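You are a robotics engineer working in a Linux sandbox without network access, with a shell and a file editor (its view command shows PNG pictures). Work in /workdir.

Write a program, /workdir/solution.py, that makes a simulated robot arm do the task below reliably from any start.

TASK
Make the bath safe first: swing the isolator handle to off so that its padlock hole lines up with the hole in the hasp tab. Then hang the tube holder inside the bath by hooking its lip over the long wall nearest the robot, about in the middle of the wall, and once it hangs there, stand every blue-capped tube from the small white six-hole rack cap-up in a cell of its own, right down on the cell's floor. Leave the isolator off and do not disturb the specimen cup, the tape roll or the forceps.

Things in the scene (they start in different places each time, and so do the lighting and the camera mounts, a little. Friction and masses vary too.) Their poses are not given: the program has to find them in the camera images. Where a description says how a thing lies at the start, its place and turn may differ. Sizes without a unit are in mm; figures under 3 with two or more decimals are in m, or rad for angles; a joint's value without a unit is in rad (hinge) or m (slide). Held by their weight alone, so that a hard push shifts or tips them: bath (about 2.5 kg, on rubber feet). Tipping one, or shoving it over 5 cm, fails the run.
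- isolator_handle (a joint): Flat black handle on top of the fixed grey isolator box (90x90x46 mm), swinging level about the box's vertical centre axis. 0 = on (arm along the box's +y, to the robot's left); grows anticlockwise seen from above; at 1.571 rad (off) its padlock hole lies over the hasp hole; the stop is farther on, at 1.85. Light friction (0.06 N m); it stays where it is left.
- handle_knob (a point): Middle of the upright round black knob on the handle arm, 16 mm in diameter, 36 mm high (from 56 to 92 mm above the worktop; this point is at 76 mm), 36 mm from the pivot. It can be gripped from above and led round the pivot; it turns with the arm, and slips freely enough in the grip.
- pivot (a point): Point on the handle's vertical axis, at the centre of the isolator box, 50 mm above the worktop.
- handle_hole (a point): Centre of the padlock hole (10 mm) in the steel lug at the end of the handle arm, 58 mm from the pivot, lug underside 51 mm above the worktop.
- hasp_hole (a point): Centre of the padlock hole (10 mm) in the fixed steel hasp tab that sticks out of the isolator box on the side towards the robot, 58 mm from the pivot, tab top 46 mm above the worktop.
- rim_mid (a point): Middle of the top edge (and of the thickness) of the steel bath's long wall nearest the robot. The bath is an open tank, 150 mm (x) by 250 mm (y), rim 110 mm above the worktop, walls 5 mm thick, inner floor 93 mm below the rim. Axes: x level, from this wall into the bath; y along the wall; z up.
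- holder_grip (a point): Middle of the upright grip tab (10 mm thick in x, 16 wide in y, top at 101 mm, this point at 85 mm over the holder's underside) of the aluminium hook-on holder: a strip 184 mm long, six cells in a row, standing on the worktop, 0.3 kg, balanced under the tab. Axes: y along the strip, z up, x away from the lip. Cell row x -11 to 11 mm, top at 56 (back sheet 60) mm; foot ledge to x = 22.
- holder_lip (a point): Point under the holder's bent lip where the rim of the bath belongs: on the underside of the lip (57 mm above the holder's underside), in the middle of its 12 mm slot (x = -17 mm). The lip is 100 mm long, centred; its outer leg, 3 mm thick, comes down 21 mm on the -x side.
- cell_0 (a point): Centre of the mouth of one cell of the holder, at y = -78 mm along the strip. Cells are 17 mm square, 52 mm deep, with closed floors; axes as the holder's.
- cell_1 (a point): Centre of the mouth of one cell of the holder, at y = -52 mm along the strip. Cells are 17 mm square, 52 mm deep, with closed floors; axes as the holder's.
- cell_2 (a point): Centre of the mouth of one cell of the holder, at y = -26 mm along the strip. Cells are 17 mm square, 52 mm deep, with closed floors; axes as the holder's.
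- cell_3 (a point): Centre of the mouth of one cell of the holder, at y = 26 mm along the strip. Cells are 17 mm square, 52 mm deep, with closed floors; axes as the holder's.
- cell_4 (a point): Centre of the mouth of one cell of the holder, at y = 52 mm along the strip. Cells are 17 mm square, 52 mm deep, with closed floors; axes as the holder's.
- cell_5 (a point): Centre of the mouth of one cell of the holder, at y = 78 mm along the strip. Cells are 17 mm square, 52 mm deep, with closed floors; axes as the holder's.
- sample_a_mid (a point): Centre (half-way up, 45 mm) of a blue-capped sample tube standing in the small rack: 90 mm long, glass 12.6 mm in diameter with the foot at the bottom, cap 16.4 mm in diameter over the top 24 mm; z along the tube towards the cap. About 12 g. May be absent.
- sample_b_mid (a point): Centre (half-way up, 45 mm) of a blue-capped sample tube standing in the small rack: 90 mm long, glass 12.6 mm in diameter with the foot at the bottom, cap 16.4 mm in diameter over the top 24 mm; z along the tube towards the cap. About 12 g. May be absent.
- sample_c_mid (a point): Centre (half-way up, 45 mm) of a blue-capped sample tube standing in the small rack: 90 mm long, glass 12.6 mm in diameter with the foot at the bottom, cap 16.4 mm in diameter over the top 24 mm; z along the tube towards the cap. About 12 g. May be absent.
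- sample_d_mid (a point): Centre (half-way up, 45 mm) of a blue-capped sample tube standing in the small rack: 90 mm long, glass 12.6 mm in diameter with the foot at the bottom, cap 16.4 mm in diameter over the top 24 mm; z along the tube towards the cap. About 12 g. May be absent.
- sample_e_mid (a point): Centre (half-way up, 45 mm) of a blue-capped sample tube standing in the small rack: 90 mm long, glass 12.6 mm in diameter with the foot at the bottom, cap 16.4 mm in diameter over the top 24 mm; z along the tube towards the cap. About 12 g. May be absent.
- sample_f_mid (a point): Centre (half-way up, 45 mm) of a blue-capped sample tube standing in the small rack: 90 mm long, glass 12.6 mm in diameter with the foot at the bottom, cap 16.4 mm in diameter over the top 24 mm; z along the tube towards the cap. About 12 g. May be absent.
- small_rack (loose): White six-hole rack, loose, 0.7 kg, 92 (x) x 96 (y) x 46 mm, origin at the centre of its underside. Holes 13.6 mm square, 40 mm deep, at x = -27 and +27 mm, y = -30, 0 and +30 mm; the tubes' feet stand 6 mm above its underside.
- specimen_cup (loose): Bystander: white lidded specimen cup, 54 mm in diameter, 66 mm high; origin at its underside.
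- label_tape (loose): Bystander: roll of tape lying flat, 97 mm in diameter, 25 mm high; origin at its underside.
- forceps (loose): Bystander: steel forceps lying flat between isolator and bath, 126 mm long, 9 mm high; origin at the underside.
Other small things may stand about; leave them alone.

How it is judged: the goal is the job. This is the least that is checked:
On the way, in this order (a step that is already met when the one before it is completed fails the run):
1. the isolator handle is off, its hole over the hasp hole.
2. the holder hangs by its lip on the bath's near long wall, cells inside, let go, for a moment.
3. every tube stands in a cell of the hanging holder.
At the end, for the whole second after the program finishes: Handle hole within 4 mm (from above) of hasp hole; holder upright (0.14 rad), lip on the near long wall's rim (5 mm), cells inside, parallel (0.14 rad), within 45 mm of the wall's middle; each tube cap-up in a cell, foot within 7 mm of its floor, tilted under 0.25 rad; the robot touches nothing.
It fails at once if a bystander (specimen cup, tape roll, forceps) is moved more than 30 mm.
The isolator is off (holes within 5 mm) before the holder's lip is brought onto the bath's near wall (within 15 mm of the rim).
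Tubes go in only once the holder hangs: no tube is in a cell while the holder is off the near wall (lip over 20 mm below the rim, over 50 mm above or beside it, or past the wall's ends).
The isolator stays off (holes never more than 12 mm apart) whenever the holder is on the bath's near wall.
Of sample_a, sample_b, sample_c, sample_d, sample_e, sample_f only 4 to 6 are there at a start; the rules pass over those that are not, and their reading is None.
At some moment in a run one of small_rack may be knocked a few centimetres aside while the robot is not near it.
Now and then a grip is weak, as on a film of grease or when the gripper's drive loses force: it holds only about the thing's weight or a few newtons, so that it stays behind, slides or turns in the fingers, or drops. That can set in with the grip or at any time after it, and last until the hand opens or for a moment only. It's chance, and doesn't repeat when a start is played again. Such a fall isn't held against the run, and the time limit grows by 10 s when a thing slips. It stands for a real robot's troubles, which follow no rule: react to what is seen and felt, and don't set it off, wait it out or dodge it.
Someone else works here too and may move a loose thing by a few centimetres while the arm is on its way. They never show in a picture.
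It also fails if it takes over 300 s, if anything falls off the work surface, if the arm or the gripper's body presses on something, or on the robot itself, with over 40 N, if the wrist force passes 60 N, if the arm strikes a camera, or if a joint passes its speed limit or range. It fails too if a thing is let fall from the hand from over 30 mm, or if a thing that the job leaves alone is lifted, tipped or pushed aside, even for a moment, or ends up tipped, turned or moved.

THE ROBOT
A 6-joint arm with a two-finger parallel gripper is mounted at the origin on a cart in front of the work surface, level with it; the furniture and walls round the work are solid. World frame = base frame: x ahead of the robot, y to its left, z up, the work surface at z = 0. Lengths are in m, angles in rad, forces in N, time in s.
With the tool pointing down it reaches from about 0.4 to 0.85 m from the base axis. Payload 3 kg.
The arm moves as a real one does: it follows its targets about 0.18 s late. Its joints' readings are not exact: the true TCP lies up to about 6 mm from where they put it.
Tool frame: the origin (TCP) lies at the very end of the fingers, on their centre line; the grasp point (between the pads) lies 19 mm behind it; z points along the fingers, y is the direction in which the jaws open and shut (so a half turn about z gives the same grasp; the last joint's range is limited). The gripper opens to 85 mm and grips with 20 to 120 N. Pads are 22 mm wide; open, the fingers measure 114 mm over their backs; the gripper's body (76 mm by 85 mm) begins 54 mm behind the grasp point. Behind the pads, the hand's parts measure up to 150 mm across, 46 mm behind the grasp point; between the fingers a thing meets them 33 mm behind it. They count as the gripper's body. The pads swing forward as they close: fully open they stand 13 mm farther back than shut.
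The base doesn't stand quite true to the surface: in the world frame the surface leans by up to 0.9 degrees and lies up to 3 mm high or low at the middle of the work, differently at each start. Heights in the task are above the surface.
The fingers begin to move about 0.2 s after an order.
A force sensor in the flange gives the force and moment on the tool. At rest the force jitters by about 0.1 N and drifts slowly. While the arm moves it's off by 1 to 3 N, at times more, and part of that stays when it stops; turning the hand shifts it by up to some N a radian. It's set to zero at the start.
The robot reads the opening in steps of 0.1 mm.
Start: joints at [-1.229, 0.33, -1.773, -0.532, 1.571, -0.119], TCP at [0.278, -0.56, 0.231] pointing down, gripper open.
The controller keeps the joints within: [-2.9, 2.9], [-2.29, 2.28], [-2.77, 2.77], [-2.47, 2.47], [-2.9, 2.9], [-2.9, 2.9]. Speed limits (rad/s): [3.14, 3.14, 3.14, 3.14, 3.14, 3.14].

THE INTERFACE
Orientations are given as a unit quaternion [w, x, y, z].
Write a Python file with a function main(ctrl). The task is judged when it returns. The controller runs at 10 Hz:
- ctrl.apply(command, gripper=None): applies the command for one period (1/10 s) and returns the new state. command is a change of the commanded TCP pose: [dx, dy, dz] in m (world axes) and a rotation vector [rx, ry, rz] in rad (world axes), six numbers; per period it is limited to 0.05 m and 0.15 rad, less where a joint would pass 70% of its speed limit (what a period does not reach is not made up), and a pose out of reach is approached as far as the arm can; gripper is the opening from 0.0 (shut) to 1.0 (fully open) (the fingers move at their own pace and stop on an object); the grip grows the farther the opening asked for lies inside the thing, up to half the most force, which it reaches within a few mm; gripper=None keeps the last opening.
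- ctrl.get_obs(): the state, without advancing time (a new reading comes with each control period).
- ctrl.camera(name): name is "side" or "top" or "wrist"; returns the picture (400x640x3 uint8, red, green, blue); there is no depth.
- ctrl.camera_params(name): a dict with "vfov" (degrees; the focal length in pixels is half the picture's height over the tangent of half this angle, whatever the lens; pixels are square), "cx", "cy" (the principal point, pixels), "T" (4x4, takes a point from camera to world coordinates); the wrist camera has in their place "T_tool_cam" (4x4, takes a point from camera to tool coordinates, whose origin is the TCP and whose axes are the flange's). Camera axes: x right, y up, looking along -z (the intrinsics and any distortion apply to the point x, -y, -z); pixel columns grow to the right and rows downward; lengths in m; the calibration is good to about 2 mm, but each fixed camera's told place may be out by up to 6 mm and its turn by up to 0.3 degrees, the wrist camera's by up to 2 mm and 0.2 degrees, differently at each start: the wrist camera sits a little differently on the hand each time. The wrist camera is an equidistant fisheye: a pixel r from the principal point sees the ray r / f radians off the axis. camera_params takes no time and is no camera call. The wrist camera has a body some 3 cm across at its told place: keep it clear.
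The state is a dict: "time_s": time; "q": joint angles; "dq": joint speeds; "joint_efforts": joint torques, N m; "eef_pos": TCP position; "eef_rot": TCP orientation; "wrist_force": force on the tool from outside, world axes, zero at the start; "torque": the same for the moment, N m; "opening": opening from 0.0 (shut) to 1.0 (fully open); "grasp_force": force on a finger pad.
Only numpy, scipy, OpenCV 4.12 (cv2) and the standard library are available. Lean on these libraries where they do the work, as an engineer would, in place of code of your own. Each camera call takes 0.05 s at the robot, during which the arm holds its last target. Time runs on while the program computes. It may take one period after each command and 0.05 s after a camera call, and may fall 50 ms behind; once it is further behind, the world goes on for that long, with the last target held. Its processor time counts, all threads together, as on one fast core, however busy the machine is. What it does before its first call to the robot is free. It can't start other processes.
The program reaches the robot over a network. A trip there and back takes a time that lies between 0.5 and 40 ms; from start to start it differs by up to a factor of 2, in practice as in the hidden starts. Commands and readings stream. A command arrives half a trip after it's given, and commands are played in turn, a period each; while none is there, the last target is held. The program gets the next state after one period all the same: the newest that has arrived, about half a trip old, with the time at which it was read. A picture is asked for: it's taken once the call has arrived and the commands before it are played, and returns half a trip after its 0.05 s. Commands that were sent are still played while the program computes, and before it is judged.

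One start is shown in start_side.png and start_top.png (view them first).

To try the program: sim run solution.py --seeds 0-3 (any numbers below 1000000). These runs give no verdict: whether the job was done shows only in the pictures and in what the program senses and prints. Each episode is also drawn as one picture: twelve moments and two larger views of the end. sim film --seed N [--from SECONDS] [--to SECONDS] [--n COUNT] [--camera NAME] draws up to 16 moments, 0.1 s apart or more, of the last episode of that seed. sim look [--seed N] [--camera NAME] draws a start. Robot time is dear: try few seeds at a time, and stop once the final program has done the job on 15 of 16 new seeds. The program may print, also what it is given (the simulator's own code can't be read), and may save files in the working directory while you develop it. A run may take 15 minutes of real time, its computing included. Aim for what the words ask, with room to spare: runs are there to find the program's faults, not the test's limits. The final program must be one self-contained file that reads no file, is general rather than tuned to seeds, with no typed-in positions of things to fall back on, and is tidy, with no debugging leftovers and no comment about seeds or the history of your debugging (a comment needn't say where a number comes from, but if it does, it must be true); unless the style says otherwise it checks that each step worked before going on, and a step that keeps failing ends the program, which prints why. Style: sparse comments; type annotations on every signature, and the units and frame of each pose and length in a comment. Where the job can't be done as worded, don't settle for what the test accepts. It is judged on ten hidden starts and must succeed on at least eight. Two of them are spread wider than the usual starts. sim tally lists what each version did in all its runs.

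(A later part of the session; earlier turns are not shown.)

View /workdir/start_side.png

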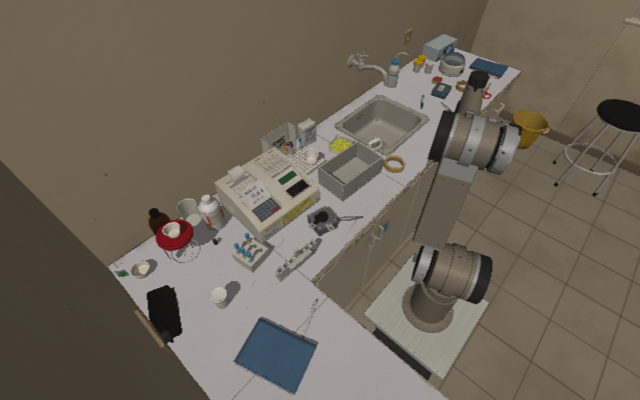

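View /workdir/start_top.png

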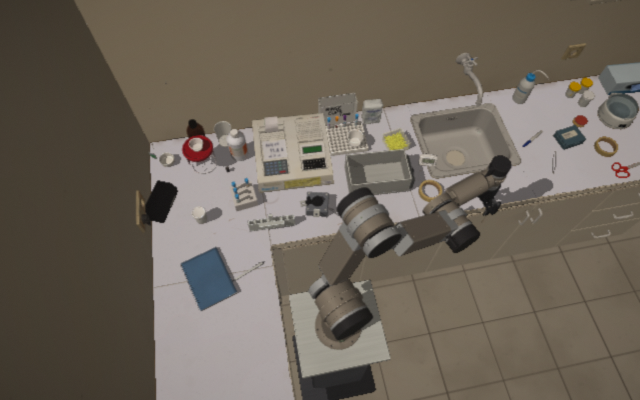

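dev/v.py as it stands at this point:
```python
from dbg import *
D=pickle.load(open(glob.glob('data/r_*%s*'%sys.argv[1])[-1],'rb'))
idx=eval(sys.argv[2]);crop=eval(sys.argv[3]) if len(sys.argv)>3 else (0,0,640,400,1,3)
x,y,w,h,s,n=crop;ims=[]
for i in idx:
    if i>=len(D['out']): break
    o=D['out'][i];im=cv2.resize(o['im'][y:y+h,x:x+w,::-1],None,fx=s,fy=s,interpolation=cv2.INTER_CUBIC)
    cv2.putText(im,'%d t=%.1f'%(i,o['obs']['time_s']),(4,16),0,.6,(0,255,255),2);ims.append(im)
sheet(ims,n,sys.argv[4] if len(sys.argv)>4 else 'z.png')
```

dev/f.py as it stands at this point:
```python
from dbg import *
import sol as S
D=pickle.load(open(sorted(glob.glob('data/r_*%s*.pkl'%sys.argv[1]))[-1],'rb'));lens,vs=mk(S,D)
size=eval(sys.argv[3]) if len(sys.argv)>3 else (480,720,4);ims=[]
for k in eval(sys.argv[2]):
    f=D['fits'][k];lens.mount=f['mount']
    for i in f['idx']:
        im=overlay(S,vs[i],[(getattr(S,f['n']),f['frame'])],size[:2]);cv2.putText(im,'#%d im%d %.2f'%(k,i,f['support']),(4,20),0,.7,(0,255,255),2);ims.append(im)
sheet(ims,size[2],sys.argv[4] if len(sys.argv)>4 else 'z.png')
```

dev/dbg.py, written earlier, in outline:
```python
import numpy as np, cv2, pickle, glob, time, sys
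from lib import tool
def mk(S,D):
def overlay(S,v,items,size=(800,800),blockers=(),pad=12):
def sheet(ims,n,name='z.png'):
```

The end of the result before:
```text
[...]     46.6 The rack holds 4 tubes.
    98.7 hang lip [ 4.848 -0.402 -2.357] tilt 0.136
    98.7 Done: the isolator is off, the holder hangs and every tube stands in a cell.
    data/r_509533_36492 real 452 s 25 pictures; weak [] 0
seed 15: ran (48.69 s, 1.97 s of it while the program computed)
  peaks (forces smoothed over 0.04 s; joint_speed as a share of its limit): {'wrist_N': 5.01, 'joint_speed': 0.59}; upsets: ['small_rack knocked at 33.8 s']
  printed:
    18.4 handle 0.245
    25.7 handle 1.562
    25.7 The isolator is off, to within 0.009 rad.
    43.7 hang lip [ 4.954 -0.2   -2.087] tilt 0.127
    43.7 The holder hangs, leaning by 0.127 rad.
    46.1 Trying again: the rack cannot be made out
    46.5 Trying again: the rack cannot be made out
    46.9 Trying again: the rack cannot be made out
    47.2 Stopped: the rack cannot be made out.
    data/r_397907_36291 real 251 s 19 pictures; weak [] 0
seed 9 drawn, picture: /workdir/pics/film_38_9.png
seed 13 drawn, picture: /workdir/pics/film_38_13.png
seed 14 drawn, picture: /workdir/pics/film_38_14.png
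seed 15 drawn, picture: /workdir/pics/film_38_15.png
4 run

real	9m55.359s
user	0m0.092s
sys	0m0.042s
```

```bash
cd /workdir && for f in r_230266_36508 r_994546_36584 r_509533_36492 r_397907_36291; do echo $f; grep -E "RACK|TUBE|feel False" data/$f.txt | cut -c1-140; done; python3 dev/v.py 397907_36291.pkl "[2,3,15]" "(0,0,640,400,1,3)" z.png;  python3 dev/f.py 397907_36291 "[2,18]" "(600,600,3)" z2.png
```

View /workdir/z.png

View /workdir/z2.png

```text
r_230266_36508
6.5 #2 RACK [2, 3] [563.4 327.2 -2.5 | -0.012 -0.002 -1.009] 0.81 
41.7 feel False peak 11.5/2 left [ 0.116  1.429 -2.086]
47.5 #18 RACK [15] [565.1 328.1 2.5 | -0.002 0.002 -1.014] 0.65 
49.6 #25 RACK [16] [564.2 327.3 0.6 | 0.002 0.000 2.132] 0.82 
55.7 #28 TUBE [17] [523.8 -204.4 243.6 | -0.003 0.127 0.148] 0.90 in tool [0.3 0.0 -0.0 | 0.005 0.001 0.000]
62.9 #31 RACK [18] [564.0 327.6 0.3 | 0.002 0.000 2.101] 0.16 
64.3 #33 RACK [19] [533.6 295.7 -0.2 | -0.003 0.000 -1.036] 0.81 
65.8 #40 RACK [20] [533.2 296.1 -0.0 | 0.002 -0.000 2.104] 0.77 
72.0 #43 TUBE [21] [533.6 -255.8 244.0 | -0.006 0.140 0.150] 0.88 in tool [0.5 0.0 0.4 | 0.001 0.003 0.000]
79.2 #46 RACK [22] [531.7 295.4 0.1 | 0.001 0.003 2.118] 0.89 
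85.4 #49 TUBE [23] [540.1 -307.3 244.4 | -0.006 0.136 0.151] 0.88 in tool [0.5 -0.0 0.4 | 0.002 0.002 0.000]
92.6 #52 RACK [24] [530.7 295.1 0.1 | 0.002 0.003 2.099] 0.93 
98.9 #55 TUBE [25] [547.3 -358.9 245.1 | -0.007 0.134 0.149] 0.93 in tool [0.4 0.0 0.3 | 0.002 0.002 0.000]
r_994546_36584
6.4 #2 RACK [2, 3] [569.0 328.7 2.2 | -0.000 -0.019 0.590] 0.83 
40.8 feel False peak 8.6/2 left [ 0.805  0.264 -2.311]
46.5 #18 RACK [15] [569.3 328.3 6.3 | -0.006 -0.001 0.593] 0.87 
48.0 #25 RACK [16] [568.9 328.1 5.3 | -0.003 -0.002 0.594] 0.79 
53.7 #28 TUBE [17] [559.6 -169.7 243.4 | 0.004 0.129 -0.111] 0.90 in tool [0.4 0.0 0.1 | 0.008 0.003 0.000]
60.4 #31 RACK [18] [568.1 328.3 4.8 | -0.001 -0.003 0.578] 0.84 
66.2 #34 TUBE [19] [556.9 -195.8 242.5 | 0.001 0.127 -0.109] 0.95 in tool [0.7 0.0 -0.1 | 0.005 0.002 0.000]
73.1 #37 RACK [20] [569.5 334.4 3.1 | -0.001 -0.003 0.617] 0.20 
74.6 #39 RACK [21] [581.6 292.2 6.3 | 0.002 -0.000 0.580] 0.77 
76.1 #46 RACK [22] [581.0 291.5 4.9 | 0.003 -0.000 0.582] 0.84 
82.0 #49 TUBE [23] [553.8 -221.3 242.6 | -0.003 0.125 -0.109] 0.90 in tool [0.4 0.0 0.2 | 0.003 -0.000 -0.000]
88.8 #52 RACK [24] [580.2 291.8 4.7 | 0.000 -0.005 0.586] 0.89 
94.7 #55 TUBE [25] [548.5 -273.3 242.1 | -0.003 0.134 -0.109] 0.93 in tool [0.7 -0.0 -0.1 | 0.003 0.007 0.000]
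101.6 #58 RACK [26] [579.1 290.9 4.5 | 0.001 -0.005 0.592] 0.92 
107.7 #61 TUBE [27] [542.2 -325.5 245.2 | -0.003 0.131 -0.112] 0.93 in tool [0.5 0.0 -0.1 | 0.002 0.004 0.000]
r_509533_36492
6.5 #2 RACK [2, 3] [617.7 295.6 0.6 | -0.003 -0.013 0.069] 0.86 
41.2 feel False peak 12.4/2 left [ 0.321  0.684 -2.938]
46.6 #18 RACK [15] [628.7 267.1 2.7 | 0.002 -0.004 -0.012] 0.86 
48.3 #25 RACK [16] [628.5 266.7 2.3 | 0.002 -0.005 -0.009] 0.58 
54.0 #28 TUBE [17] [529.6 -215.2 244.2 | -0.027 0.113 0.188] 0.90 in tool [0.6 0.0 -0.1 | -0.012 0.001 -0.000]
60.8 #31 RACK [18] [627.6 266.2 1.9 | -0.001 -0.009 -0.015] 0.86 
66.8 #34 TUBE [19] [539.1 -266.2 245.3 | -0.021 0.115 0.190] 0.90 in tool [0.7 -0.0 -0.6 | -0.005 0.004 -0.000]
73.7 #37 RACK [20] [626.4 265.5 2.0 | -0.002 -0.010 0.005] 0.77 
80.0 #40 TUBE [21] [548.4 -317.5 244.9 | -0.024 0.113 0.191] 0.86 in tool [0.8 -0.0 -0.7 | -0.008 0.002 -0.000]
87.0 #43 RACK [22] [625.1 265.4 2.0 | -0.002 -0.009 -0.001] 0.90 
93.2 #46 TUBE [23] [558.5 -369.1 247.1 | -0.019 0.117 0.187] 0.88 in tool [0.6 0.0 0.2 | -0.001 0.005 -0.000]
r_397907_36291
6.5 #2 RACK [2, 3] [575.1 292.6 3.8 | -0.001 -0.005 0.236] 0.76 
40.7 feel False peak 8.3/2 left [-0.189  0.431 -1.741]
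46.1 #18 RACK [15] [517.1 281.1 7.3 | 0.001 0.000 0.243] 0.41 
46.5 #19 RACK [16] [517.5 281.0 8.1 | 0.000 -0.001 0.241] 0.42 
46.9 #20 RACK [17] [517.4 281.0 8.0 | 0.000 -0.000 0.244] 0.41 
47.2 #21 RACK [18] [517.4 281.0 7.9 | 0.000 -0.000 0.244] 0.41
```

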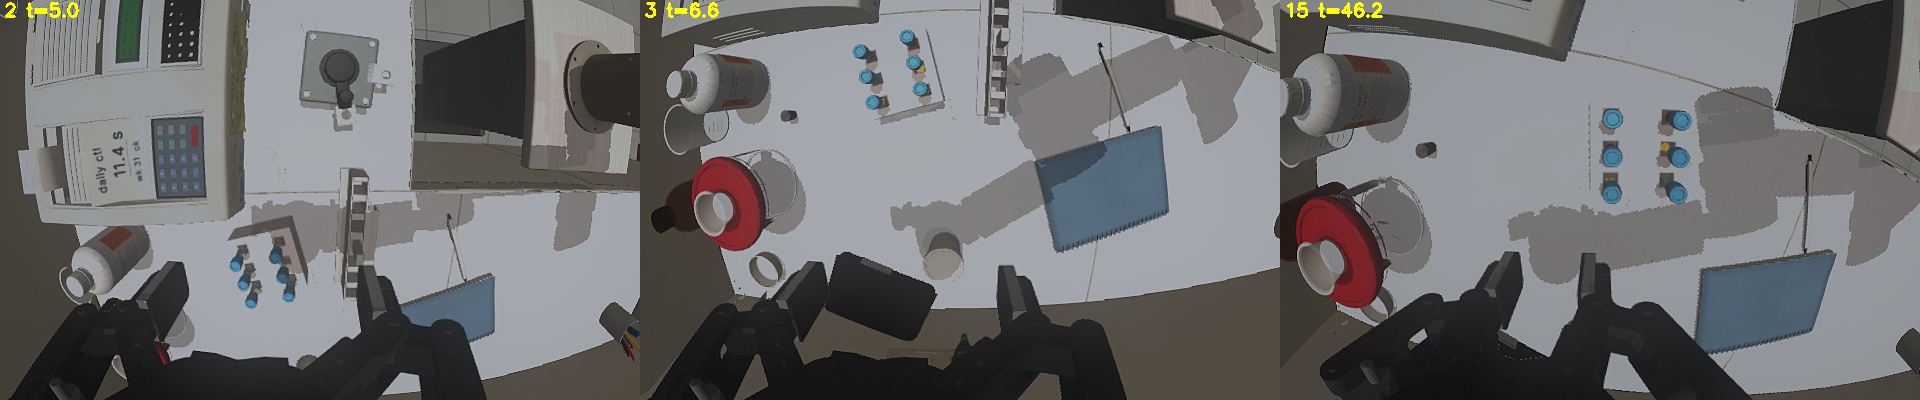

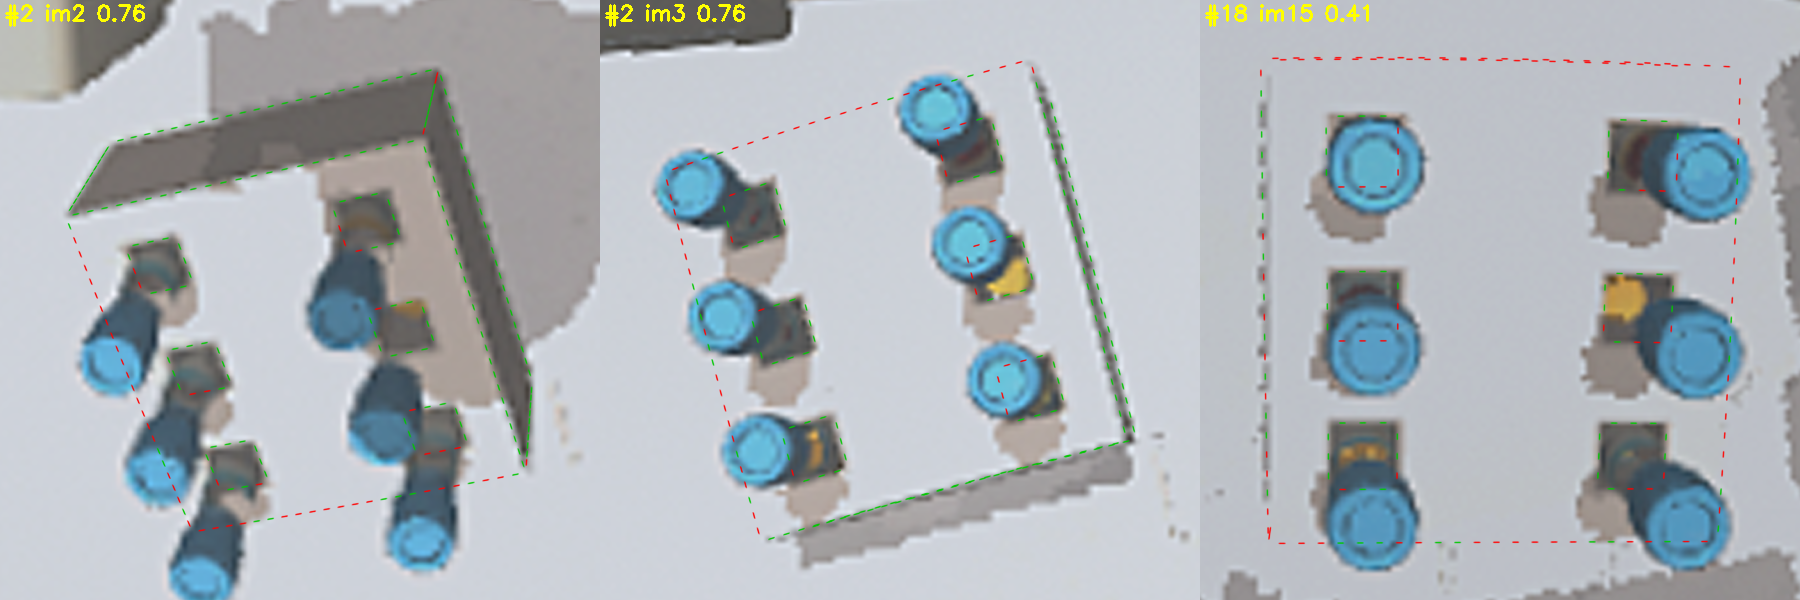

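```bash
cd /workdir && cat > dev/t19.py <<'E'
from dbg import *
from collections import defaultdict
seen={}
for fn in sorted(glob.glob('data/r_*.pkl'),key=lambda f:f[-9:]):
    if int(fn[-9:-4])<27400: continue
    D=pickle.load(open(fn,'rb'));c=defaultdict(list)
    for f in D['fits']:
        if f['n'] in('TUBE','FOOT','CAP'):
            if f['n']=='CAP' and f['idx'] and f['idx'][0]<len(D['out']) and D['out'][f['idx'][0]]['obs']['eef_pos'][2]<.13: c['CAP'].append(f['support'])
            continue
        c[f['n']].append(f['support'])
    print(fn[7:-4],' | '.join(k[:4]+' '+' '.join('%d'%(100*x) for x in v[:15]) for k,v in c.items()))
E
python3 dev/t19.py
```

```text
400383_27476 BATH 85 89 92 90 | ISOL 77 81 72 | RACK 78 77 71 68 | HOLD 80 62 90 50 81 92 87 84 87 54 53 46 52 | HAND 68 59 | CAP 100 100
975494_27613 BATH 71 94 98 97 | ISOL 81 84 75 | RACK 70 71 68 75 77 78 77 | HOLD 81 62 87 53 84 82 92 89 91 90 83 91 93 81 | HAND 77 59 | CAP 100 100 100 97 93
380940_27627 BATH 67 66 97 98 | ISOL 77 79 76 | RACK 85 78 78 85 81 85 83 88 | HOLD 88 62 90 55 84 93 88 93 94 58 85 88 69 | HAND 61 69 | CAP 100 100 97 95 100
336343_27650 BATH 77 79 98 97 | ISOL 81 80 67 | RACK 90 86 83 20 84 84 86 90 90 | HOLD 90 72 86 63 86 93 91 85 85 85 84 91 100 73 | HAND 73 78 | CAP 95 0 100 95 97 97
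975494_28016 BATH 71 95 97 97 99 89 98 91 97 90 97 96 88 97 | ISOL 81 82 76 | RACK 70 | HOLD 81 62 84 52 86 86 90 89 94 88 96 89 85 88 94 | HAND 72 65
336343_28018 BATH 77 80 98 97 99 86 98 89 98 93 98 98 95 99 | ISOL 81 81 69 | RACK 90 | HOLD 90 72 84 61 85 93 93 86 92 84 92 89 87 78 85 | HAND 68 76
380940_28692 BATH 67 66 97 97 | ISOL 77 80 76 | RACK 85 75 76 85 83 88 | HOLD 88 62 90 59 84 87 84 91 93 89 91 95 | HAND 60 71 | CAP 100 100 100 100
117011_28846 BATH 71 93 97 98 | ISOL 78 78 76 | RACK 61 67 73 71 65 74 77 75 73 | HOLD 86 68 89 63 89 84 92 84 88 88 85 83 90 90 | HAND 77 78 | CAP 100 95 100 100 100 100
261749_28897 BATH 63 97 97 96 | ISOL 78 76 70 | RACK 82 80 66 75 76 68 71 79 82 | HOLD 81 66 85 53 88 89 87 83 92 95 90 91 93 86 90 | HAND 76 73 | CAP 97 100 100 100 100 100
515259_34700 BATH 68 87 95 98 | ISOL 75 81 75 | RACK 90 | HOLD 89 71 88 55 82 83 83 64 80 87 84 87 | HAND 76 72
478704_34879 BATH 75 50 95 | ISOL 81 81 77 | RACK 88 | HOLD 94 80 92 65 87 66 67 14 16 33 25 27 20 44 30 | HAND 77 84
230266_34934 BATH 64 66 96 95 | ISOL 78 76 74 | RACK 80 63 81 83 74 89 92 | HOLD 89 69 89 60 89 92 91 87 90 86 83 90 93 83 85 | HAND 69 77 | CAP 90 97 95 95
077268_35286 BATH 73 53 97 97 | ISOL 79 74 76 | RACK 86 85 85 87 8 86 86 86 91 90 | HOLD 78 61 73 70 82 89 83 84 91 95 94 81 89 | HAND 71 71 | CAP 100 0 100 100 100
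397907_36291 BATH 80 55 97 98 | ISOL 73 81 72 | RACK 76 41 42 41 41 | HOLD 87 66 86 55 84 88 85 86 | HAND 76 75
509533_36492 BATH 71 93 96 97 | ISOL 74 79 74 | RACK 86 86 58 85 76 89 | HOLD 74 57 84 61 89 88 92 86 93 92 97 98 89 | HAND 79 62 | CAP 100 100 100 100
230266_36508 BATH 64 71 95 94 | ISOL 78 76 74 | RACK 80 64 81 15 80 76 89 92 | HOLD 89 69 90 60 84 95 91 84 90 82 84 92 90 | HAND 72 80 | CAP 95 0 97 95 100
994546_36584 BATH 67 59 98 97 | ISOL 87 76 69 | RACK 83 86 79 83 19 76 83 88 91 | HOLD 82 74 87 62 74 95 84 86 87 88 92 89 93 84 | HAND 79 71 | CAP 100 100 0 100 100 100
```

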